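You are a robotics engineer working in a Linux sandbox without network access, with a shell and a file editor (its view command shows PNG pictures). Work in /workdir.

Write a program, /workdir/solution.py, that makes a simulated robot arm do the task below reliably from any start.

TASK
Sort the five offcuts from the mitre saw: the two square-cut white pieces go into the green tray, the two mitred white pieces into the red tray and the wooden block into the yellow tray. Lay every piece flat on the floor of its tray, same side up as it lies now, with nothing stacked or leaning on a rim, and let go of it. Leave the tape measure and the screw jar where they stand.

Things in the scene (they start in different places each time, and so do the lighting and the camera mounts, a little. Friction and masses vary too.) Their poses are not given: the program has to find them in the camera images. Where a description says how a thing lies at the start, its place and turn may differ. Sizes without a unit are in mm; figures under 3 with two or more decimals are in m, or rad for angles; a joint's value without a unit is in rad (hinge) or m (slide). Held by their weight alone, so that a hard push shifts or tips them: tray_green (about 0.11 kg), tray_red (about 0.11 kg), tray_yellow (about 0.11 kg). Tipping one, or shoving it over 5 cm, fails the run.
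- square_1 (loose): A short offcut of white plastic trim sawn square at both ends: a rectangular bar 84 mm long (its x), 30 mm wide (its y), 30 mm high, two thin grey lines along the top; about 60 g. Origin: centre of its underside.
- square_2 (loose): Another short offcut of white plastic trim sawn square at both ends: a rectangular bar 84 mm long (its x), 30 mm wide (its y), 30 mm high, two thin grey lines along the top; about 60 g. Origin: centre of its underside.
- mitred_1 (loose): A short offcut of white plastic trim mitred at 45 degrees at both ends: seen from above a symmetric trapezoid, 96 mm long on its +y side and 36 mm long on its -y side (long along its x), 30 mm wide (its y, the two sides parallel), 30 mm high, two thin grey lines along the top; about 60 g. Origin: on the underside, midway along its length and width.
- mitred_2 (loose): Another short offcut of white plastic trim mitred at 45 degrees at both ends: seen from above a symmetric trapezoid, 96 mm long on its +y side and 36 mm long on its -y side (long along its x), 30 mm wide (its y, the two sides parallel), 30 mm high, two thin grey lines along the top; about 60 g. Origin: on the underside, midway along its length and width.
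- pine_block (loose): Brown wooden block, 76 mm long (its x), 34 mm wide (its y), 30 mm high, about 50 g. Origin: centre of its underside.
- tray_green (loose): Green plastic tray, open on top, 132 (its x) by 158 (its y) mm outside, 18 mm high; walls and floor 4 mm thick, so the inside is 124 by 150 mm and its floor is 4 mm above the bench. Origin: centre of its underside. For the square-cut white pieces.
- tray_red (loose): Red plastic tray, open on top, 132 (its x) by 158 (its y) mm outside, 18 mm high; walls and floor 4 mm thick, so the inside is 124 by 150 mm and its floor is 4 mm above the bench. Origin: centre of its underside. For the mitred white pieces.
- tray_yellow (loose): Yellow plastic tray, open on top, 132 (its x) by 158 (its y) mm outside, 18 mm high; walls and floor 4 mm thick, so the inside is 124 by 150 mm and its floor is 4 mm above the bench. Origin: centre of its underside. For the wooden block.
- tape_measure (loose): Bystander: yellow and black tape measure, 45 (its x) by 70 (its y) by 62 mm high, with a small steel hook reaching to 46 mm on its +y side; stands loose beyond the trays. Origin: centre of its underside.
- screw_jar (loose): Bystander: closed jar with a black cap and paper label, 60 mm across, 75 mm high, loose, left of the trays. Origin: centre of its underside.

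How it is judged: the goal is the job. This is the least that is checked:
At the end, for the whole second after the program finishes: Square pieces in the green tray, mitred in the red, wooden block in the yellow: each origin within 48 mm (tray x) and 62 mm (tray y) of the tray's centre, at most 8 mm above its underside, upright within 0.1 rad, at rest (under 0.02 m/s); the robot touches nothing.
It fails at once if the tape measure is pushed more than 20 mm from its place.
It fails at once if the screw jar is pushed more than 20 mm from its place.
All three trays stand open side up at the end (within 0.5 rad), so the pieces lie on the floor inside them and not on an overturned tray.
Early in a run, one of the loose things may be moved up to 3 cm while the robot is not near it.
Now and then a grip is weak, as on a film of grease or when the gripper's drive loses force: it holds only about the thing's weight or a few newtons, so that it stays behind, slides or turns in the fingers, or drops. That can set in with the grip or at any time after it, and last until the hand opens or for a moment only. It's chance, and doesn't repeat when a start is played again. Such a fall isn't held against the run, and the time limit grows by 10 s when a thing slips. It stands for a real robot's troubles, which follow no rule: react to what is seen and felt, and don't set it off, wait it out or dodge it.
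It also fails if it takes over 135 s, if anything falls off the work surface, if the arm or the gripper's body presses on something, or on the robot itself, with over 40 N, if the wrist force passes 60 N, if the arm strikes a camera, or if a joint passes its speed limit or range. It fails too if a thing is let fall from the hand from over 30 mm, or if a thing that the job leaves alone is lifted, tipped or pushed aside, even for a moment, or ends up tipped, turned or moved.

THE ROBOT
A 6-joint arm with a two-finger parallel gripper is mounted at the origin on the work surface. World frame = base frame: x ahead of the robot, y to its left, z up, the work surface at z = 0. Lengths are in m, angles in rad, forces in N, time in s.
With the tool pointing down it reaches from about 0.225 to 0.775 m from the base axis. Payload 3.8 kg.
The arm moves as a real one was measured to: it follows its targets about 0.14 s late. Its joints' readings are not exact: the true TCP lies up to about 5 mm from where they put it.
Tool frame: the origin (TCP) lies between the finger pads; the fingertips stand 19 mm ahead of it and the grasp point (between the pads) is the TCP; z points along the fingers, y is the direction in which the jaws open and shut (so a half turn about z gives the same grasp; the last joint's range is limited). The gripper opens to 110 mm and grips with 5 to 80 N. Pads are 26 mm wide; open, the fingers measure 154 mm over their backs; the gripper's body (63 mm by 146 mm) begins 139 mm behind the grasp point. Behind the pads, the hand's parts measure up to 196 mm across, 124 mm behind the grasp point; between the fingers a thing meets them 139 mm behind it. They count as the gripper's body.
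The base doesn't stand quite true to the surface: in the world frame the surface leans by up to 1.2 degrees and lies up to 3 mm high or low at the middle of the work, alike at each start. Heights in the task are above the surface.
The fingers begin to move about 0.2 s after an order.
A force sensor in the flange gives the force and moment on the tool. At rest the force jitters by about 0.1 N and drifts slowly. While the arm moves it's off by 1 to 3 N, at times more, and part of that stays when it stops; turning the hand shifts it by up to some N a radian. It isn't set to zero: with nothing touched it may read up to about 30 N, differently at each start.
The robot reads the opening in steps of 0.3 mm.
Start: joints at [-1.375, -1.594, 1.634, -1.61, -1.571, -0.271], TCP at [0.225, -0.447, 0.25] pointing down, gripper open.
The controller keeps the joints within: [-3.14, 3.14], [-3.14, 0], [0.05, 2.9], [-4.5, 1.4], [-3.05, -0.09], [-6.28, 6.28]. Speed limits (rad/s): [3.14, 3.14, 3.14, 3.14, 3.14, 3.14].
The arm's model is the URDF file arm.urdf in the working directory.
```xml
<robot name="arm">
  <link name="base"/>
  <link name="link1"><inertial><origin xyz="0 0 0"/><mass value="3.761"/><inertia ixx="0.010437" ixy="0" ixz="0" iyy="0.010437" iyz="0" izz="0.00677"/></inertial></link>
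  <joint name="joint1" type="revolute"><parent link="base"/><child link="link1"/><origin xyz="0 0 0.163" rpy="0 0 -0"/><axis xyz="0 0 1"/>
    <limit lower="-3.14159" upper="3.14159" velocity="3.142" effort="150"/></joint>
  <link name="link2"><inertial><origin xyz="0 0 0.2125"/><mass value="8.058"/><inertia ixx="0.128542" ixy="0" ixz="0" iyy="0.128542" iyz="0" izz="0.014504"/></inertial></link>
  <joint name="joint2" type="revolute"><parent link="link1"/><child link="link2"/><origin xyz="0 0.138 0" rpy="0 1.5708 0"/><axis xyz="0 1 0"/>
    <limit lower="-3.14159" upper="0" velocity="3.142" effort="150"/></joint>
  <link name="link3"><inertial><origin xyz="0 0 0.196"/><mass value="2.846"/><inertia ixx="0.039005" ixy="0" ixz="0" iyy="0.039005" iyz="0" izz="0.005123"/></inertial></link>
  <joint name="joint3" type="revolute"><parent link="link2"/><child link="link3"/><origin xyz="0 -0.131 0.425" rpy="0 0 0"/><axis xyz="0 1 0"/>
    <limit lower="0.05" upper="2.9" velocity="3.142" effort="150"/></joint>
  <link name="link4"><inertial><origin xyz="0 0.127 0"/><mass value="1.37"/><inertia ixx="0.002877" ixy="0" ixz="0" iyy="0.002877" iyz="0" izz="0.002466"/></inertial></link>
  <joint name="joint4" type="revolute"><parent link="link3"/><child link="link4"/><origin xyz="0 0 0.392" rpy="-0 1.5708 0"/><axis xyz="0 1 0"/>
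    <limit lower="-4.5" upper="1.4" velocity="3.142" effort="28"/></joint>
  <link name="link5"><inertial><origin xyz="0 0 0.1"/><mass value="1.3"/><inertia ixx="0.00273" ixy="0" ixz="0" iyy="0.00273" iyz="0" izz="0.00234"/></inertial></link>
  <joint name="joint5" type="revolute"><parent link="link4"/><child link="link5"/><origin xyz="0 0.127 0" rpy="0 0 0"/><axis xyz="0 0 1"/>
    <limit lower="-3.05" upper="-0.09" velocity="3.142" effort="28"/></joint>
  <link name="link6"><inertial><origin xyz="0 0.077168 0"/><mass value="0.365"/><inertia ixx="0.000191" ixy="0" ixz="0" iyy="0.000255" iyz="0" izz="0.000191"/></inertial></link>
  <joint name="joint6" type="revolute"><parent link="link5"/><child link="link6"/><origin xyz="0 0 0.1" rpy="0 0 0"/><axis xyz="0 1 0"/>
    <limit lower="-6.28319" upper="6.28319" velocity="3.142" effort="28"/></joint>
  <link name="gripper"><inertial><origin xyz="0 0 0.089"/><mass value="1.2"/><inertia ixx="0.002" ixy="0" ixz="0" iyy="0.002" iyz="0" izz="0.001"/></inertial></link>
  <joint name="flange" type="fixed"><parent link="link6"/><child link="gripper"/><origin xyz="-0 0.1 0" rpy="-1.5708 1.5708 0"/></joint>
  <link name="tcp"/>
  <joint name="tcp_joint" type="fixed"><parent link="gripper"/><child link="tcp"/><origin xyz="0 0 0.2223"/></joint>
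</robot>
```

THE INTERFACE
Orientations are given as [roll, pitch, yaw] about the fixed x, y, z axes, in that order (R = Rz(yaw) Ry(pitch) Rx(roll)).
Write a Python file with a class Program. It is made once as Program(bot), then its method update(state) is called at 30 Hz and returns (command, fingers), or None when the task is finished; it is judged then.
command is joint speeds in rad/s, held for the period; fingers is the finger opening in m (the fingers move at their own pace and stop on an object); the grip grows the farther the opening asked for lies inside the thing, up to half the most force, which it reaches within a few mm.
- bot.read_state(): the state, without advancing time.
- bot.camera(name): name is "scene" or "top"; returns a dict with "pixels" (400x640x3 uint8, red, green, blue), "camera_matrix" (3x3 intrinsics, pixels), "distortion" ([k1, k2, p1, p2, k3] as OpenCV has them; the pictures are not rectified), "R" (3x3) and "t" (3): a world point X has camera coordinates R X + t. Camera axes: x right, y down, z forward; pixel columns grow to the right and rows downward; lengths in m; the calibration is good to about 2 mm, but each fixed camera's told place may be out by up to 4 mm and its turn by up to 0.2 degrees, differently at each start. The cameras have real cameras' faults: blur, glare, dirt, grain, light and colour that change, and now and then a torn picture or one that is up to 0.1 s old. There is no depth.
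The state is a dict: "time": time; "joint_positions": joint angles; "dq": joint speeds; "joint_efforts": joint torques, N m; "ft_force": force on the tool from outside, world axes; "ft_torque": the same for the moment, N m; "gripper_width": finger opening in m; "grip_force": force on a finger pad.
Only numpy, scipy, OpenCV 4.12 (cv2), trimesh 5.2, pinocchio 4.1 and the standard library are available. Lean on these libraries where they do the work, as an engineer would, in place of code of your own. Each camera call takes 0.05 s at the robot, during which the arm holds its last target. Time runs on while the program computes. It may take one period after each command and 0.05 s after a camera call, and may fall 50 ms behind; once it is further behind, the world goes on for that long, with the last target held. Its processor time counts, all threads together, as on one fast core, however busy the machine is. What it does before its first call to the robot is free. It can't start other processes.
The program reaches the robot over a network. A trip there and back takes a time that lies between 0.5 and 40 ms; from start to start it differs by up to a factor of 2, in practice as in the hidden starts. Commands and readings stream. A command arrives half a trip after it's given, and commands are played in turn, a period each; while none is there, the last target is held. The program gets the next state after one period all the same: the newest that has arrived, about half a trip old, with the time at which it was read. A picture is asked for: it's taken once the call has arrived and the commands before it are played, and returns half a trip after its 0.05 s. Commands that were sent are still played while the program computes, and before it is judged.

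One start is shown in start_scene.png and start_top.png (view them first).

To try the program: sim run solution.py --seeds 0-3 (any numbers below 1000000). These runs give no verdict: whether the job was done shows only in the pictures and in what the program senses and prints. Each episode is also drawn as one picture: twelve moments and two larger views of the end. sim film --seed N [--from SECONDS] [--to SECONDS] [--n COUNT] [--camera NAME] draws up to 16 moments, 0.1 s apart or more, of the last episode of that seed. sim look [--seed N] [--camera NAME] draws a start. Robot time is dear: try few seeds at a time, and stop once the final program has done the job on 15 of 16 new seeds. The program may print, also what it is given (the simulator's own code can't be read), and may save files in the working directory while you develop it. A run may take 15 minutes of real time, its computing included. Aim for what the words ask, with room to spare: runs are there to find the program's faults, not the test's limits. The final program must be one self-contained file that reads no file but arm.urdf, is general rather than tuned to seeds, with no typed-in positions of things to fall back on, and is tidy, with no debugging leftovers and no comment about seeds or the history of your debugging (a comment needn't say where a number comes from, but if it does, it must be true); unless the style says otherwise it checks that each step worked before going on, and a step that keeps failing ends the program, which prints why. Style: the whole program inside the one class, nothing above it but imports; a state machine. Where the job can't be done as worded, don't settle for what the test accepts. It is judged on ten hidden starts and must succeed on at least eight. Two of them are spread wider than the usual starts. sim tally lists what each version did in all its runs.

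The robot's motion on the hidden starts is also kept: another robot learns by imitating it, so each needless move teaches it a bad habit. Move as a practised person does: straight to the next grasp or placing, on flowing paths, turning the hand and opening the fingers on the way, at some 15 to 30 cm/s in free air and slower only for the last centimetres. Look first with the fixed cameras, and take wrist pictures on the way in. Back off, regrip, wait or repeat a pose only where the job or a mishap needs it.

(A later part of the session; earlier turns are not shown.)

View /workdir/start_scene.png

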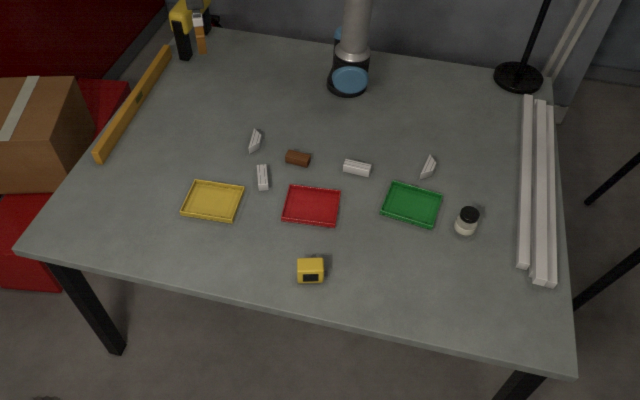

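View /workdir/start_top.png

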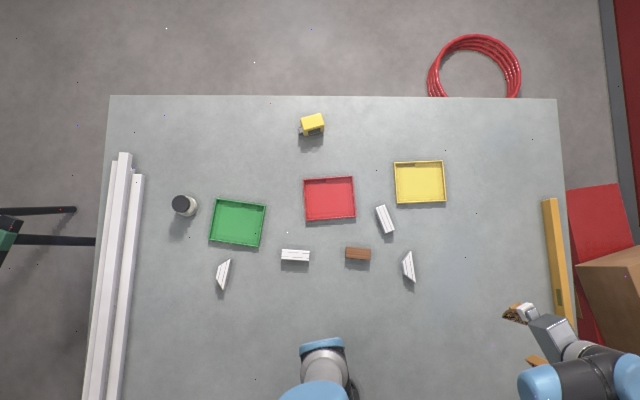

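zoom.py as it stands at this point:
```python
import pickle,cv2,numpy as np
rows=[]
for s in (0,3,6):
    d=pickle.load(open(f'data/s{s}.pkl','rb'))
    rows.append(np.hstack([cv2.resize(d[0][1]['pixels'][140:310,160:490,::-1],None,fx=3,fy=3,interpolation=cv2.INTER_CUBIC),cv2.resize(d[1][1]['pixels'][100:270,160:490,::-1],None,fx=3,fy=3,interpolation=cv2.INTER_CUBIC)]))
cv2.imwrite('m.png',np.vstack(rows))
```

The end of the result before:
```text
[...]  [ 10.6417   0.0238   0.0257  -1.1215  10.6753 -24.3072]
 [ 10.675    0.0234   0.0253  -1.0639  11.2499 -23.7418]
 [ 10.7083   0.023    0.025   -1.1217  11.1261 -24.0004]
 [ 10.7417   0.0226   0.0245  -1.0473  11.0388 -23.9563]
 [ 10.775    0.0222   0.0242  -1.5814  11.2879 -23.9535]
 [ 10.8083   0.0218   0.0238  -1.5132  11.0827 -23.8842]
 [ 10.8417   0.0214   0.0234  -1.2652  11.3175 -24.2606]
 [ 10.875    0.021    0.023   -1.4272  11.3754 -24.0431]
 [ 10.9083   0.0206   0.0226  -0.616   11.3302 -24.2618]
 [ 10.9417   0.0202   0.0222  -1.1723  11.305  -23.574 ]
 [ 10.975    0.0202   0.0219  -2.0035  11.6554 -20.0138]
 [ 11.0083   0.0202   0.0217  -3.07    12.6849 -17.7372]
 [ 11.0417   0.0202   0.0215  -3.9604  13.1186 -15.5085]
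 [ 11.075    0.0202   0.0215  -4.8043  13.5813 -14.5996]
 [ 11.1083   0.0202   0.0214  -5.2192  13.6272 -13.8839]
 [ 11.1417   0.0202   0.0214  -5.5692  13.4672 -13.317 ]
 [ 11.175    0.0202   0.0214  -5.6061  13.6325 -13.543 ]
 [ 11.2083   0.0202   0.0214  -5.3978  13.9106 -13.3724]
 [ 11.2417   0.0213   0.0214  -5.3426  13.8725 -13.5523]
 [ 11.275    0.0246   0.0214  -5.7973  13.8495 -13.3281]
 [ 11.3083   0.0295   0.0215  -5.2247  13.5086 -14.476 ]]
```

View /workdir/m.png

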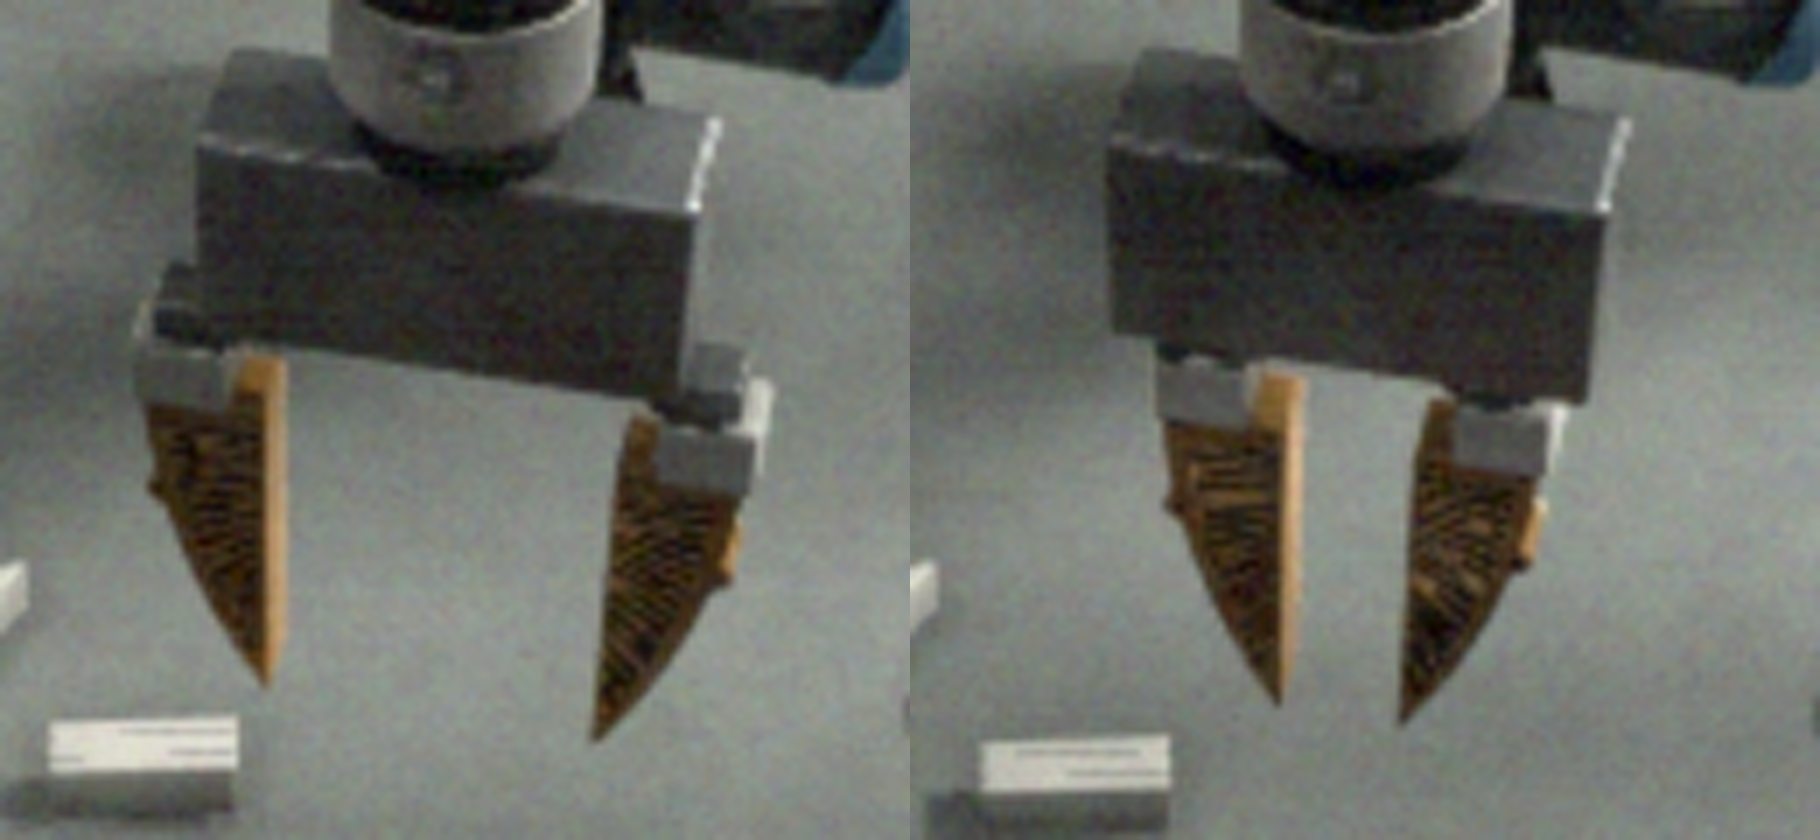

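```bash
cd /workdir; cat > vis.py <<'E'
from types import SimpleNamespace

import cv2
import numpy as np


class Vis:
    BENCH = (-0.0044, 0.0125, 0.0055)
    MAP_X, MAP_Y, MAP_STEP, MAP_HEIGHT = (0.12, 0.96), (-0.58, 0.58), 0.0025, 0.03

    def __init__(self):
        cv2.setNumThreads(1)
        self.models = self.make_models()
        self.cameras = {}

    @staticmethod
    def rectangle(length, width):
        return np.array([[1, 1], [-1, 1], [-1, -1], [1, -1]]) * [length / 2, width / 2]

    def make_models(self):
        trapezoid = np.array([[0.048, 0.015], [-0.048, 0.015], [-0.018, -0.015], [0.018, -0.015]])
        turn = np.linspace(0, 2 * np.pi, 16, endpoint=False)
        circle = np.c_[np.cos(turn), np.sin(turn)]
        tray = self.rectangle(0.132, 0.158)
        table = {
            "square": (self.rectangle(0.084, 0.030), 0.0, 0.030, "white", np.pi),
            "mitred": (trapezoid, 0.0, 0.030, "white", 2 * np.pi),
            "block": (self.rectangle(0.076, 0.034), 0.0, 0.030, "brown", np.pi),
            "green": (tray, 0.0, 0.018, "green", np.pi),
            "red": (tray, 0.0, 0.018, "red", np.pi),
            "yellow": (tray, 0.0, 0.018, "yellow", np.pi),
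            "tape": (self.rectangle(0.045, 0.070), 0.0, 0.062, "yellow", np.pi),
            "jar": (0.026 * circle, 0.060, 0.075, "dark", 0.1),
        }
        models = {}
        for kind, (outline, bottom, top, colour, period) in table.items():
            sides = np.roll(outline, -1, 0) - outline
            lengths = np.linalg.norm(sides, axis=1)
            points, normals = [], []
            for corner, side, length in zip(outline, sides, lengths):
                count = max(1, round(44 * length / lengths.sum()))
                points += [corner + side * (i + 0.5) / count for i in range(count)]
                normals += [np.array([side[1], -side[0]]) / length] * count
            models[kind] = SimpleNamespace(
                outline=outline, bottom=bottom, top=top, colour=colour, period=period,
                points=np.complex64(np.array(points) @ [1, 1j]), normals=np.complex64(np.array(normals) @ [1, 1j]))
        return models

    def bench(self, x, y):
        return self.BENCH[0] + self.BENCH[1] * x + self.BENCH[2] * y

    def calibrate(self, picture):
        x, y = np.meshgrid(np.arange(*self.MAP_X, self.MAP_STEP), np.arange(*self.MAP_Y, self.MAP_STEP))
        world = np.stack([x, y, self.bench(x, y) + self.MAP_HEIGHT], -1)
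        coarse = world[::8, ::8]
        R, t = picture["R"], picture["t"]
        to_world = np.array([[self.MAP_STEP, 0, self.MAP_X[0]], [0, self.MAP_STEP, self.MAP_Y[0]], [0, 0, 1]])
        plane = np.array([[1, 0, 0], [0, 1, 0], [self.BENCH[1], self.BENCH[2], self.BENCH[0] + self.MAP_HEIGHT]])
        rays = (R @ plane + np.outer(t, [0, 0, 1])) @ to_world
        maps = cv2.initUndistortRectifyMap(picture["camera_matrix"], picture["distortion"], np.linalg.inv(rays),
                                           np.eye(3), x.shape[::-1], cv2.CV_32FC1)
        centre = -R.T @ t
        return SimpleNamespace(maps=maps, place=complex(*centre[:2]), height=centre[2] - self.bench(*centre[:2]), shift=0j)

    def make_view(self, name, picture):
        if name not in self.cameras:
            self.cameras[name] = self.calibrate(picture)
        camera = self.cameras[name]
        image = cv2.remap(picture["pixels"], *camera.maps, cv2.INTER_LINEAR, borderMode=cv2.BORDER_REPLICATE)
        burnt = cv2.erode(cv2.inRange(image, (245,) * 3, (255,) * 3), np.ones((5, 5), np.uint8))
        clear = np.float32(burnt == 0)
        grey = np.median(image[::8, ::8].reshape(-1, 3), axis=0)
        image = cv2.GaussianBlur(np.float32(image), (0, 0), 0.8)
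        return SimpleNamespace(camera=camera, clear=clear, edges={}, image=image,
                               rgb=[plane / np.float32(level) for plane, level in zip(cv2.split(image), grey)])

    def edges(self, view, colour):
        if colour not in view.edges:
            r, g, b = view.rgb
            if colour in ("white", "dark"):
                level = np.log(np.minimum(np.minimum(r, g), b) + 0.1) * (1 if colour == "white" else -1)
                soft = 0.05 if colour == "white" else 0.08
            else:
                level = {"green": lambda: g - np.maximum(r, b),
                         "red": lambda: r - g - 1.5 * np.maximum(g - b, 0),
                         "yellow": lambda: np.minimum(r, g) - b - 0.55 * np.abs(r - g),
                         "brown": lambda: 2 * np.minimum(r - g - 0.7 * (g - b), g - b)}[colour]()
                level = np.maximum(level, 0) / (r + g + b + 0.3)
                soft = 0.015
            gx = cv2.Sobel(level, cv2.CV_32F, 1, 0, scale=1 / 8)
            gy = cv2.Sobel(level, cv2.CV_32F, 0, 1, scale=1 / 8)
            scale = view.clear / np.sqrt(gx * gx + gy * gy + np.float32(soft ** 2))
            view.edges[colour] = cv2.merge([gx * scale, gy * scale, view.clear])
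        return view.edges[colour]

    def to_map(self, camera, points, height):
        flat = camera.place + (points + camera.shift - camera.place) * float((camera.height - self.MAP_HEIGHT) / (camera.height - height))
        return (flat - complex(self.MAP_X[0], self.MAP_Y[0])) / self.MAP_STEP

    def score(self, kind, poses, views):
        model = self.models[kind]
        turn = np.complex64(np.exp(1j * poses[:, 2:]))
        points = np.complex64(poses[:, :1] + 1j * poses[:, 1:2]) + turn * model.points
        normals = turn * model.normals
        support, seen = 0, 0
        for view in views:
            edges = self.edges(view, model.colour)
            found = []
            for height in (model.top, model.bottom):
                cells = np.complex64(self.to_map(view.camera, points, height))
                sample = cv2.remap(edges, cells.view(np.float32).reshape(*cells.shape, 2), None, cv2.INTER_LINEAR)
                found.append((-sample[..., 0] * normals.real - sample[..., 1] * normals.imag, sample[..., 2]))
            (upper, clear), (lower, _) = found
            facing = ((view.camera.place - points) * normals.conj()).real > 0
            support = support + np.where(facing, np.maximum(upper, lower * clear), upper).mean(1)
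            seen = seen + clear.mean(1)
        return support / np.maximum(seen, 0.7), seen

    def fit(self, kind, pose, views, reach=0.008, swing=0.2):
        step, turn = 0.004, 0.1
        for _ in range(4):
            offsets = np.arange(-round(reach / step), round(reach / step) + 1) * step
            turns = np.arange(-round(swing / turn), round(swing / turn) + 1) * turn
            poses = pose + np.stack(np.meshgrid(offsets, offsets, turns), -1).reshape(-1, 3)
            scores, seen = self.score(kind, poses, views)
            best = np.argmax(scores)
            pose = poses[best]
            reach = step = step / 2
            swing = turn = turn / 2
        return SimpleNamespace(kind=kind, pose=pose, score=scores[best], seen=seen[best])

    def candidates(self, kind, views, count):
        model = self.models[kind]
        step = 2 * self.MAP_STEP
        half = int(np.linalg.norm(model.outline, axis=1).max() / step) + 2
        turns = np.arange(0, model.period - 0.01, np.pi / 12)
        poses = []
        for view in views:
            edges = self.edges(view, model.colour)
            inflow = -cv2.pyrDown(np.gradient(edges[..., 0], axis=1) + np.gradient(edges[..., 1], axis=0))
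            responses = []
            for turn in turns:
                mask = np.zeros((8 * half + 4,) * 2, np.float32)
                corners = self.footprint(kind, (0, 0, turn)) * 4 / step + 4 * half + 1.5
                cv2.fillConvexPoly(mask, np.int32(np.round(corners)), 1.0)
                responses.append(cv2.filter2D(inflow, -1, cv2.resize(mask, None, fx=0.25, fy=0.25, interpolation=cv2.INTER_AREA)))
            responses = np.array(responses)
            best = responses.max(0)
            camera = view.camera
            for _ in range(count):
                column, row = cv2.minMaxLoc(best)[3]
                cv2.circle(best, (column, row), 5, 0.0, -1)
                flat = complex(self.MAP_X[0] + column * step, self.MAP_Y[0] + row * step)
                place = camera.place + (flat - camera.place) * (camera.height - model.top) / (camera.height - self.MAP_HEIGHT) - camera.shift
                poses.append(np.array([place.real, place.imag, turns[responses[:, row, column].argmax()]]))
        return sorted((self.fit(kind, pose, views, 0.012) for pose in poses), key=lambda fit: -fit.score)

    def footprint(self, kind, pose):
        c, s = np.cos(pose[2]), np.sin(pose[2])
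        return self.models[kind].outline @ np.array([[c, s], [-s, c]]) + pose[:2]
E
cat > tv.py <<'E'
import pickle,time,sys,numpy as np,cv2
from vis import Vis
np.set_printoptions(precision=3,suppress=True,linewidth=200)
ims=[[],[]]
for s in range(16):
    d=pickle.load(open(f'data/s{s}.pkl','rb')); V=Vis(); t0=time.process_time()
    vs=[V.make_view(c,f) for c,f,_ in d[:2]]
    df=[np.abs(cv2.blur(d[i][1]['pixels'].astype(float)-d[i+2][1]['pixels'],(5,5))).max() for i in(0,1)]
    res=[];off=[]
    for k in('green','red','yellow'):
        f=V.candidates(k,vs,1)[0]; a,b=[V.fit(k,f.pose,[v],0.012) for v in vs]; off.append((b.pose-a.pose))
    o=complex(*np.median(off,0)[:2]); vs[0].camera.shift=-0.35*o; vs[1].camera.shift=0.65*o
    print('seed',s,'diff',np.round(df),'off',np.round(np.array(off)*1000).astype(int).tolist())
    line=''
    for k,n in(('green',1),('red',1),('yellow',1),('tape',4),('jar',3),('block',2)):
        c=V.candidates(k,vs,n)
        if k=='tape': c=[f for f in c if np.linalg.norm(f.pose[:2]-res[2].pose[:2])>0.09]
        res.append(c[0]); o2=[f.score for f in c if np.linalg.norm(f.pose[:2]-c[0].pose[:2])>0.03]
        line+=f' {k} {c[0].score:.2f}/{max(o2+[0]):.2f}'
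    print(line)
    c=sorted(V.candidates('square',vs,6)+V.candidates('mitred',vs,6),key=lambda f:-f.score); w=[]
    for f in c:
        if all(np.linalg.norm(f.pose[:2]-g.pose[:2])>0.03 for g in w): w.append(f)
    print('   ',[f"{f.kind[0]} {f.score:.2f}({V.score(f.kind,f.pose[None],vs[:1])[0][0]:.2f},{V.score(f.kind,f.pose[None],vs[1:])[0][0]:.2f}) alt {max([g.score for g in c if g.kind!=f.kind and np.linalg.norm(f.pose[:2]-g.pose[:2])<0.03]+[0]):.2f}" for f in w[:5]],f'{time.process_time()-t0:.2f}s')
    res+=w[:4]
    for j,v in enumerate(vs):
        im=np.uint8(v.image[...,::-1]).copy()
        for f in res:
            p=V.to_map(v.camera,V.footprint(f.kind,f.pose)@[1,1j],V.models[f.kind].top)
            cv2.polylines(im,[np.int32(np.c_[p.real,p.imag]*16)],True,(255,0,255) if f.kind=='mitred' else (255,0,0),1,cv2.LINE_AA,4)
        ims[j].append(im.transpose(1,0,2)[::-1,::-1])
for j,n in enumerate(('m','m2')): cv2.imwrite(n+'.png',np.vstack([np.hstack(ims[j][i:i+4]) for i in range(0,16,4)]))
E
python3 tv.py
```

View /workdir/m.png

```text
seed 0 diff [ 5. 16.] off [[-6, 1, -13], [-7, 1, 12], [-12, 2, 0]]
 green 0.90/0.00 red 0.94/0.00 yellow 0.81/0.00 tape 0.77/0.00 jar 0.86/0.38 block 0.74/0.23
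    ['s 0.87(0.90,0.85) alt 0.65', 'm 0.85(0.92,0.79) alt 0.58', 's 0.85(0.91,0.78) alt 0.67', 'm 0.73(0.77,0.68) alt 0.50', 'm 0.61(0.60,0.61) alt 0.60'] 0.67s
seed 1 diff [9. 4.] off [[10, -3, 0], [12, -6, 12], [10, -4, -12]]
 green 0.90/0.00 red 0.96/0.00 yellow 0.87/0.00 tape 0.86/0.00 jar 0.69/0.37 block 0.81/0.00
    ['s 0.94(0.95,0.93) alt 0.71', 'm 0.90(0.91,0.89) alt 0.00', 'm 0.89(0.91,0.88) alt 0.65', 's 0.89(0.93,0.85) alt 0.71', 'm 0.49(0.51,0.47) alt 0.46'] 0.65s
seed 2 diff [14. 10.] off [[1, 7, 0], [2, 7, 0], [2, 2, 12]]
 green 0.92/0.00 red 0.97/0.00 yellow 0.89/0.00 tape 0.79/0.00 jar 0.87/0.29 block 0.84/0.23
    ['s 0.91(0.93,0.88) alt 0.65', 's 0.91(0.93,0.88) alt 0.70', 'm 0.89(0.94,0.84) alt 0.73', 'm 0.88(0.92,0.84) alt 0.65', 's 0.46(0.43,0.50) alt 0.45'] 0.67s
seed 3 diff [8. 6.] off [[6, 4, 0], [7, 4, 0], [7, 5, 0]]
 green 0.94/0.00 red 0.98/0.00 yellow 0.89/0.00 tape 0.79/0.00 jar 0.92/0.32 block 0.86/0.00
    ['m 0.87(0.90,0.84) alt 0.55', 'm 0.87(0.91,0.82) alt 0.58', 's 0.84(0.92,0.77) alt 0.65', 's 0.84(0.91,0.77) alt 0.60', 's 0.51(0.42,0.60) alt 0.48'] 0.65s
seed 4 diff [15. 12.] off [[0, 6, 12], [2, 2, 12], [1, -1, 0]]
 green 0.88/0.00 red 0.97/0.00 yellow 0.88/0.00 tape 0.74/0.00 jar 0.90/0.42 block 0.84/0.00
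    ['s 0.92(0.94,0.90) alt 0.67', 'm 0.91(0.92,0.89) alt 0.61', 's 0.88(0.92,0.85) alt 0.70', 'm 0.87(0.90,0.85) alt 0.00', 's 0.62(0.54,0.70) alt 0.49'] 0.64s
seed 5 diff [ 9. 15.] off [[6, -4, 0], [3, -1, 0], [4, 1, 0]]
 green 0.91/0.00 red 0.97/0.00 yellow 0.90/0.00 tape 0.77/0.00 jar 0.87/0.40 block 0.72/0.00
    ['s 0.93(0.93,0.93) alt 0.70', 'm 0.91(0.93,0.90) alt 0.63', 'm 0.89(0.91,0.88) alt 0.67', 's 0.88(0.90,0.86) alt 0.67', 's 0.39(0.65,0.12) alt 0.39'] 0.61s
seed 6 diff [13.  9.] off [[9, 4, 12], [7, 2, 0], [8, 3, 0]]
 green 0.89/0.00 red 0.96/0.00 yellow 0.89/0.00 tape 0.80/0.23 jar 0.83/0.44 block 0.76/0.34
    ['s 0.92(0.94,0.91) alt 0.69', 'm 0.91(0.94,0.87) alt 0.61', 'm 0.89(0.91,0.88) alt 0.00', 's 0.89(0.92,0.85) alt 0.67', 's 0.58(0.57,0.59) alt 0.48'] 0.59s
seed 7 diff [5. 4.] off [[4, 1, 0], [4, 4, 0], [4, 7, 12]]
 green 0.94/0.00 red 0.98/0.00 yellow 0.93/0.00 tape 0.81/0.46 jar 0.91/0.32 block 0.87/0.00
    ['s 0.83(0.92,0.75) alt 0.63', 's 0.81(0.92,0.70) alt 0.61', 'm 0.80(0.88,0.73) alt 0.72', 'm 0.79(0.89,0.69) alt 0.50', 'm 0.42(0.24,0.59) alt 0.27'] 0.63s
seed 8 diff [16.  5.] off [[8, 1, 0], [9, 1, 0], [10, 2, 0]]
 green 0.92/0.00 red 0.96/0.00 yellow 0.91/0.00 tape 0.80/0.28 jar 0.92/0.47 block 0.83/0.00
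    ['m 0.91(0.94,0.87) alt 0.63', 's 0.89(0.94,0.84) alt 0.67', 'm 0.85(0.91,0.79) alt 0.57', 's 0.82(0.90,0.74) alt 0.65', 'm 0.50(0.51,0.49) alt 0.00'] 0.65s
seed 9 diff [24.  5.] off [[0, 6, -12], [-1, 5, 0], [-3, 6, 0]]
 green 0.91/0.00 red 0.97/0.00 yellow 0.87/0.00 tape 0.74/0.00 jar 0.86/0.35 block 0.81/0.00
    ['s 0.90(0.90,0.89) alt 0.66', 'm 0.89(0.89,0.89) alt 0.60', 's 0.88(0.86,0.89) alt 0.68', 'm 0.80(0.75,0.86) alt 0.00', 'm 0.65(0.64,0.66) alt 0.65'] 0.68s
seed 10 diff [5. 3.] off [[16, 10, 0], [8, 7, 0], [4, 8, -12]]
 green 0.90/0.00 red 0.97/0.00 yellow 0.93/0.00 tape 0.86/0.42 jar 0.81/0.32 block 0.79/0.32
    ['m 0.93(0.95,0.90) alt 0.63', 's 0.91(0.93,0.90) alt 0.69', 's 0.91(0.92,0.90) alt 0.69', 'm 0.90(0.92,0.89) alt 0.67', 's 0.68(0.69,0.66) alt 0.61'] 0.65s
seed 11 diff [39.  6.] off [[6, 1, 0], [4, -3, 0], [6, -3, 12]]
 green 0.83/0.00 red 0.89/0.00 yellow 0.87/0.00 tape 0.74/0.41 jar 0.89/0.44 block 0.46/0.17
    ['s 0.85(0.82,0.87) alt 0.66', 'm 0.81(0.82,0.80) alt 0.53', 'm 0.80(0.82,0.78) alt 0.55', 's 0.72(0.21,0.78) alt 0.61', 's 0.42(0.30,0.54) alt 0.00'] 0.70s
seed 12 diff [5. 7.] off [[10, -3, 0], [10, -2, 0], [12, -4, 12]]
 green 0.87/0.00 red 0.97/0.00 yellow 0.91/0.00 tape 0.76/0.28 jar 0.87/0.38 block 0.80/0.00
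    ['s 0.91(0.92,0.90) alt 0.70', 's 0.90(0.94,0.87) alt 0.67', 'm 0.88(0.93,0.84) alt 0.60', 'm 0.85(0.89,0.81) alt 0.59', 'm 0.47(0.32,0.63) alt 0.37'] 0.64s
seed 13 diff [14.  5.] off [[1, 1, 0], [3, 2, 0], [1, 3, 0]]
 green 0.89/0.00 red 0.97/0.00 yellow 0.86/0.00 tape 0.78/0.35 jar 0.60/0.33 block 0.84/0.31
    ['s 0.91(0.93,0.90) alt 0.67', 'm 0.91(0.93,0.89) alt 0.67', 'm 0.88(0.90,0.86) alt 0.55', 's 0.88(0.91,0.85) alt 0.70', 'm 0.43(0.46,0.40) alt 0.24'] 0.64s
seed 14 diff [36. 34.] off [[10, 1, 0], [10, 1, 12], [9, 1, 13]]
 green 0.89/0.00 red 0.96/0.00 yellow 0.90/0.00 tape 0.80/0.27 jar 0.88/0.34 block 0.70/0.00
    ['s 0.90(0.93,0.86) alt 0.68', 'm 0.89(0.91,0.87) alt 0.58', 'm 0.86(0.90,0.82) alt 0.56', 's 0.83(0.89,0.76) alt 0.62', 's 0.59(0.56,0.63) alt 0.00'] 0.64s
seed 15 diff [3. 4.] off [[9, 2, 0], [6, 1, 0], [10, -3, 0]]
 green 0.84/0.00 red 0.96/0.00 yellow 0.87/0.00 tape 0.76/0.00 jar 0.90/0.35 block 0.74/0.00
    ['s 0.90(0.92,0.88) alt 0.67', 'm 0.89(0.91,0.87) alt 0.70', 's 0.87(0.93,0.81) alt 0.63', 'm 0.86(0.91,0.81) alt 0.68', 'm 0.52(0.49,0.54) alt 0.00'] 0.64s
```

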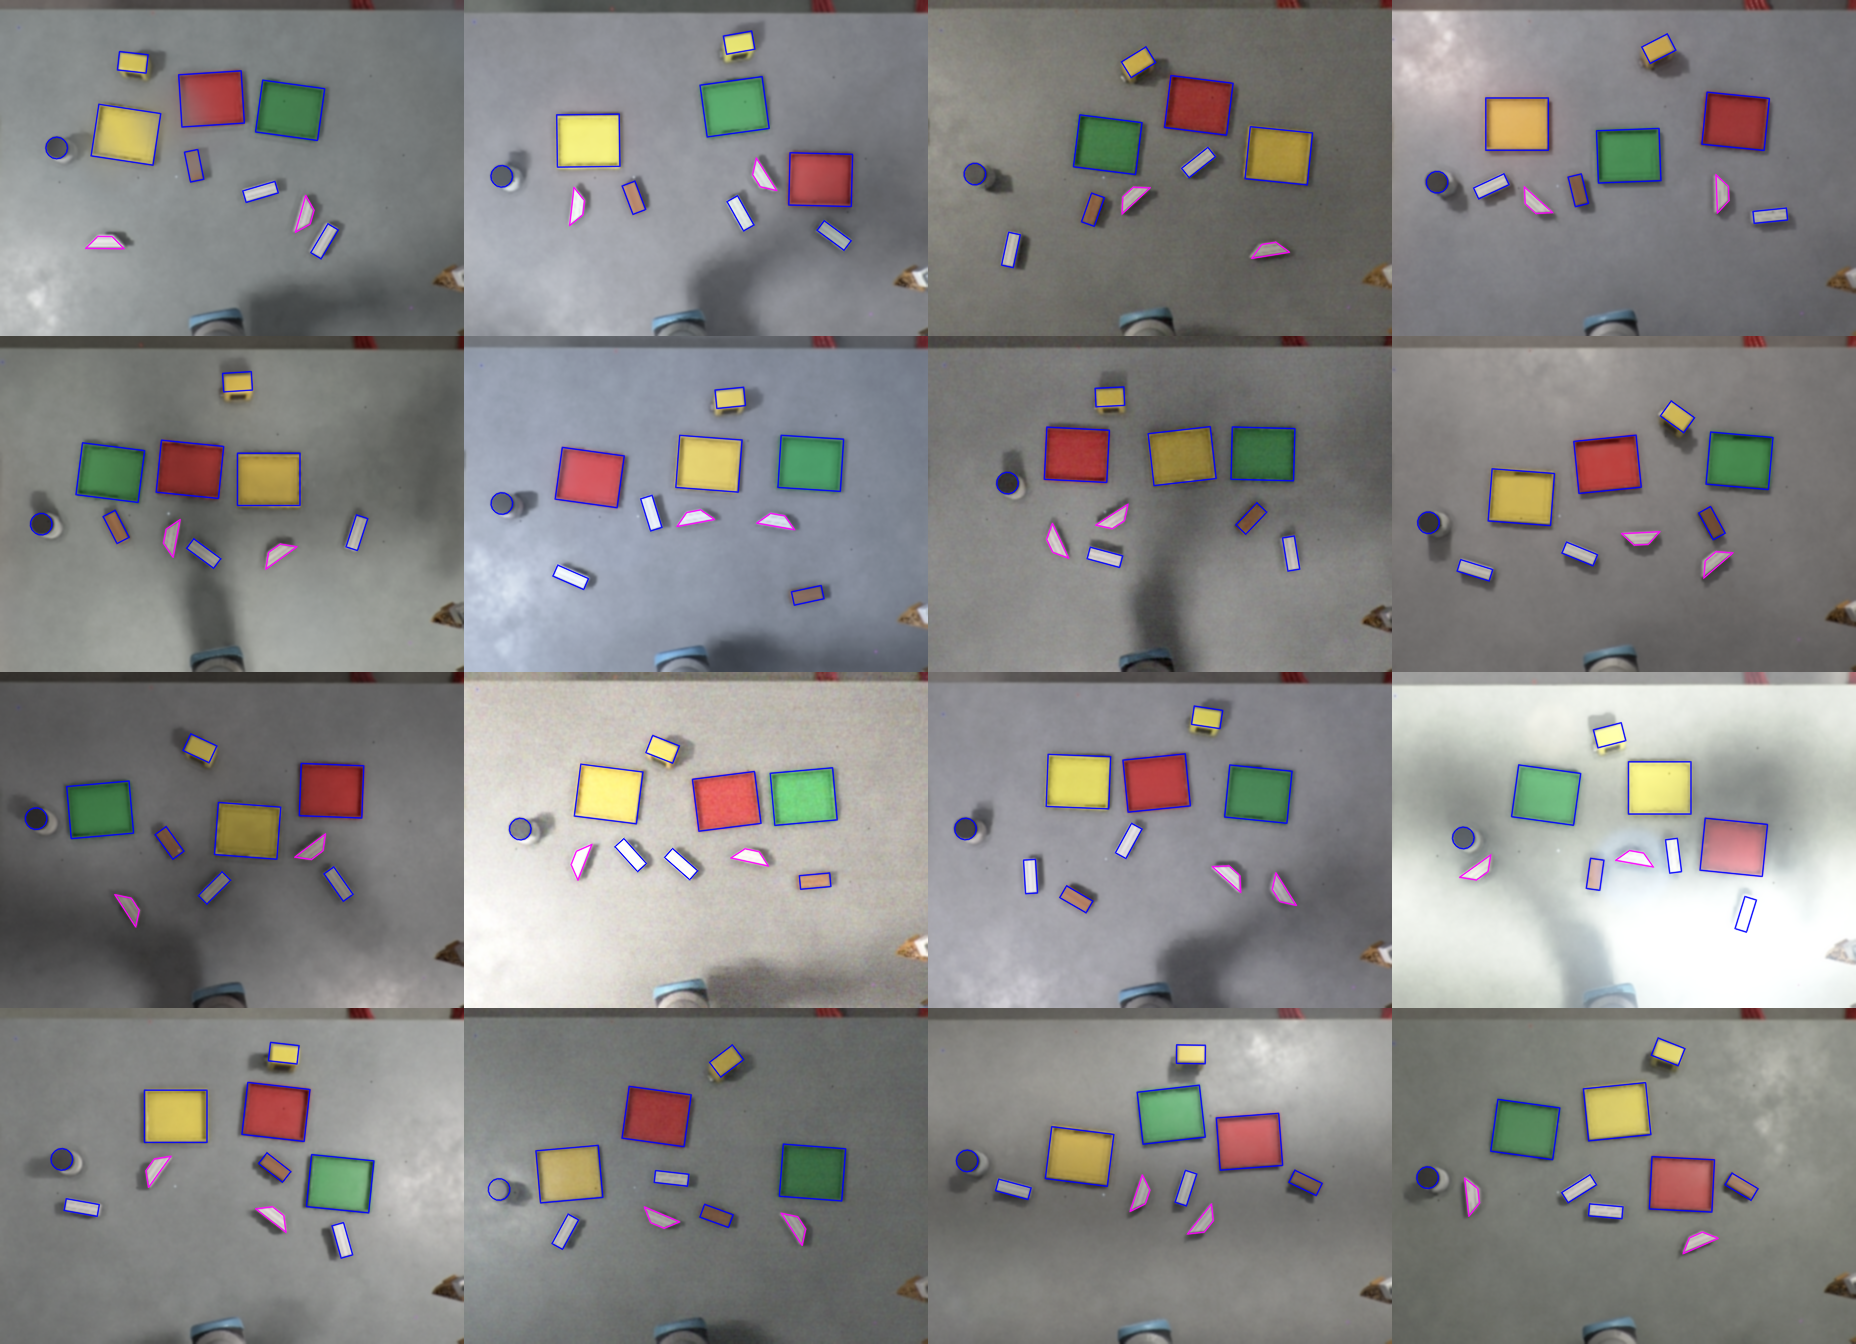

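```bash
cd /workdir; cat > tv2.py <<'E'
import pickle,time,sys,numpy as np,cv2
from vis import Vis
np.set_printoptions(precision=3,suppress=True,linewidth=200)
rows=[]
def gap(a,b):
    pts=lambda P:np.vstack([np.linspace(p,q,20) for p,q in zip(P,np.roll(P,-1,0))])
    return np.linalg.norm(pts(a)[:,None]-pts(b)[None],axis=2).min()
for s in range(16):
    d=pickle.load(open(f'data/s{s}.pkl','rb')); V=Vis()
    vs=[V.make_view(c,f) for c,f,_ in d[:2]]
    res=[];off=[]
    for k in('green','red','yellow'):
        f=V.candidates(k,vs,1)[0]; a,b=[V.fit(k,f.pose,[v],0.012) for v in vs]; off.append((b.pose-a.pose))
    o=complex(*np.median(off,0)[:2]); vs[0].camera.shift=-0.35*o; vs[1].camera.shift=0.65*o
    for k,n in(('green',1),('red',1),('yellow',1),('tape',4),('jar',3),('block',2)):
        res.append(V.candidates(k,vs,n)[0])
    c=sorted(V.candidates('square',vs,6)+V.candidates('mitred',vs,6),key=lambda f:-f.score); w=[]
    for f in c:
        if all(np.linalg.norm(f.pose[:2]-g.pose[:2])>0.03 for g in w): w.append(f)
    res+=w[:4]
    for v in vs: v.camera.shift=0j
    for i,f in enumerate(res):
        a,b=[V.fit(f.kind,f.pose,[v],0.012,0.1) for v in vs]; rows.append(np.r_[s,i,f.pose,(b.pose-a.pose)*1000])
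    print(s,[(f.kind,)+min((round(1000*gap(V.footprint(f.kind,f.pose),V.footprint(g.kind,g.pose))),g.kind) for g in res if g is not f) for f in res[3:]])
R=np.array(rows)
for i in range(10): print(i,np.median(R[R[:,1]==i,5:],0),R[R[:,1]==i,5:].std(0),R[R[:,1]==i,2:4].min(0),R[R[:,1]==i,2:4].max(0))
W=R[R[:,1]>=6]; W=W[np.abs(W[:,5:7]).max(1)<16]
print(np.linalg.lstsq(np.c_[np.ones(len(W)),W[:,2]-.45,W[:,3]],W[:,5:7],rcond=None)[0])
for s in range(16): print(s,R[(R[:,0]==s)&(R[:,1]>=5),5:7].round().tolist())
E
python3 tv2.py
```

```text
0 [('tape', 74, 'red'), ('jar', 42, 'yellow'), ('block', 62, 'red'), ('square', 68, 'mitred'), ('mitred', 38, 'square'), ('square', 38, 'mitred'), ('mitred', 193, 'yellow')]
1 [('tape', 52, 'green'), ('jar', 97, 'yellow'), ('block', 50, 'yellow'), ('square', 60, 'mitred'), ('mitred', 53, 'yellow'), ('mitred', 33, 'red'), ('square', 38, 'red')]
2 [('tape', 44, 'red'), ('jar', 130, 'square'), ('block', 46, 'mitred'), ('square', 130, 'jar'), ('square', 39, 'red'), ('mitred', 152, 'yellow'), ('mitred', 33, 'green')]
3 [('tape', 123, 'red'), ('jar', 49, 'square'), ('block', 36, 'green'), ('mitred', 38, 'square'), ('mitred', 66, 'square'), ('square', 66, 'mitred'), ('square', 38, 'mitred')]
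4 [('tape', 121, 'red'), ('jar', 78, 'green'), ('block', 28, 'green'), ('square', 29, 'mitred'), ('mitred', 29, 'square'), ('square', 123, 'mitred'), ('mitred', 98, 'yellow')]
5 [('tape', 59, 'yellow'), ('jar', 89, 'red'), ('block', 150, 'mitred'), ('square', 37, 'mitred'), ('mitred', 69, 'green'), ('mitred', 37, 'square'), ('square', 164, 'red')]
6 [('tape', 44, 'red'), ('jar', 52, 'red'), ('block', 59, 'green'), ('square', 46, 'mitred'), ('mitred', 57, 'square'), ('mitred', 46, 'square'), ('square', 73, 'block')]
7 [('tape', 53, 'green'), ('jar', 81, 'square'), ('block', 31, 'mitred'), ('square', 59, 'yellow'), ('square', 81, 'jar'), ('mitred', 31, 'block'), ('mitred', 80, 'square')]
8 [('tape', 91, 'yellow'), ('jar', 38, 'green'), ('block', 56, 'green'), ('mitred', 142, 'block'), ('square', 43, 'yellow'), ('mitred', 43, 'yellow'), ('square', 47, 'mitred')]
9 [('tape', 36, 'yellow'), ('jar', 99, 'yellow'), ('block', 81, 'mitred'), ('square', 48, 'square'), ('mitred', 60, 'red'), ('square', 43, 'yellow'), ('mitred', 58, 'square')]
10 [('tape', 60, 'red'), ('jar', 120, 'square'), ('block', 57, 'square'), ('mitred', 79, 'mitred'), ('square', 31, 'red'), ('square', 57, 'block'), ('mitred', 79, 'mitred')]
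11 [('tape', 39, 'yellow'), ('jar', 35, 'mitred'), ('block', 29, 'mitred'), ('square', 38, 'mitred'), ('mitred', 35, 'jar'), ('mitred', 29, 'block'), ('square', 55, 'red')]
12 [('tape', 43, 'red'), ('jar', 65, 'square'), ('block', 42, 'red'), ('square', 31, 'green'), ('square', 65, 'jar'), ('mitred', 37, 'yellow'), ('mitred', 63, 'green')]
13 [('tape', 75, 'red'), ('jar', 54, 'yellow'), ('block', 52, 'mitred'), ('square', 62, 'block'), ('mitred', 43, 'green'), ('mitred', 52, 'block'), ('square', 35, 'yellow')]
14 [('tape', 39, 'green'), ('jar', 47, 'square'), ('block', 30, 'red'), ('square', 46, 'mitred'), ('mitred', 69, 'square'), ('mitred', 46, 'square'), ('square', 41, 'yellow')]
15 [('tape', 52, 'yellow'), ('jar', 50, 'mitred'), ('block', 27, 'red'), ('square', 31, 'square'), ('mitred', 50, 'jar'), ('square', 31, 'square'), ('mitred', 52, 'red')]
0 [6.5 0.5 0. ] [5.28  3.544 5.356] [ 0.525 -0.295] [0.699 0.332]
1 [5.5  1.25 0.  ] [4.735 3.276 4.879] [ 0.515 -0.318] [0.712 0.266]
2 [5.25 1.   0.  ] [ 5.596  4.261 11.021] [ 0.545 -0.299] [0.706 0.319]
3 [10.75  2.   -0.  ] [ 4.831  2.313 72.681] [ 0.747 -0.129] [0.843 0.241]
4 [ 5.   1.  12.5] [  5.286   3.126 122.91 ] [0.484 0.367] [0.588 0.474]
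5 [2.75 2.   0.  ] [ 5.181  3.056 47.18 ] [ 0.312 -0.365] [0.564 0.289]
6 [4.5  0.25 0.  ] [ 5.695  2.518 14.469] [ 0.335 -0.278] [0.533 0.374]
7 [ 3.25  0.5  12.5 ] [ 6.225  3.333 32.476] [ 0.374 -0.252] [0.553 0.377]
8 [3.   0.75 0.  ] [ 6.075  2.678 25.722] [ 0.336 -0.366] [0.562 0.325]
9 [0.75 1.   0.  ] [ 5.763  3.573 22.317] [ 0.35  -0.348] [0.509 0.366]
[[ 2.461  1.158]
 [21.111  0.131]
 [-3.841 -2.683]]
0 [[-9.0, 0.0], [-13.0, 1.0], [-16.0, 1.0], [-15.0, 0.0], [-13.0, 0.0]]
1 [[11.0, -5.0], [10.0, -3.0], [8.0, -6.0], [10.0, 1.0], [11.0, -2.0]]
2 [[-1.0, 7.0], [-2.0, 3.0], [-3.0, 7.0], [-2.0, 8.0], [-2.0, 4.0]]
3 [[4.0, 3.0], [5.0, 2.0], [8.0, 4.0], [5.0, 5.0], [2.0, 1.0]]
4 [[1.0, 4.0], [-1.0, 1.0], [-2.0, 1.0], [4.0, -1.0], [0.0, 0.0]]
5 [[-1.0, -6.0], [1.0, -3.0], [2.0, -2.0], [0.0, -2.0], [-1.0, -3.0]]
6 [[10.0, 3.0], [7.0, 0.0], [6.0, 1.0], [7.0, 1.0], [7.0, 2.0]]
7 [[2.0, 2.0], [-4.0, 4.0], [-4.0, 5.0], [-5.0, 3.0], [-4.0, 4.0]]
8 [[7.0, 1.0], [8.0, -2.0], [8.0, 1.0], [9.0, 2.0], [8.0, 3.0]]
9 [[-3.0, 5.0], [-3.0, 3.0], [-3.0, 6.0], [-3.0, 3.0], [-4.0, 2.0]]
10 [[4.0, 4.0], [7.0, 7.0], [6.0, 5.0], [5.0, 5.0], [8.0, 10.0]]
11 [[2.0, 3.0], [5.0, -3.0], [3.0, -2.0], [2.0, -2.0], [-1.0, -8.0]]
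12 [[9.0, 1.0], [10.0, -1.0], [9.0, -3.0], [8.0, -2.0], [9.0, 1.0]]
13 [[0.0, 2.0], [0.0, 0.0], [1.0, 2.0], [1.0, 0.0], [0.0, 1.0]]
14 [[7.0, 2.0], [4.0, 2.0], [7.0, -1.0], [7.0, 2.0], [2.0, 1.0]]
15 [[6.0, 5.0], [6.0, -1.0], [4.0, 1.0], [2.0, 1.0], [4.0, 5.0]]
```

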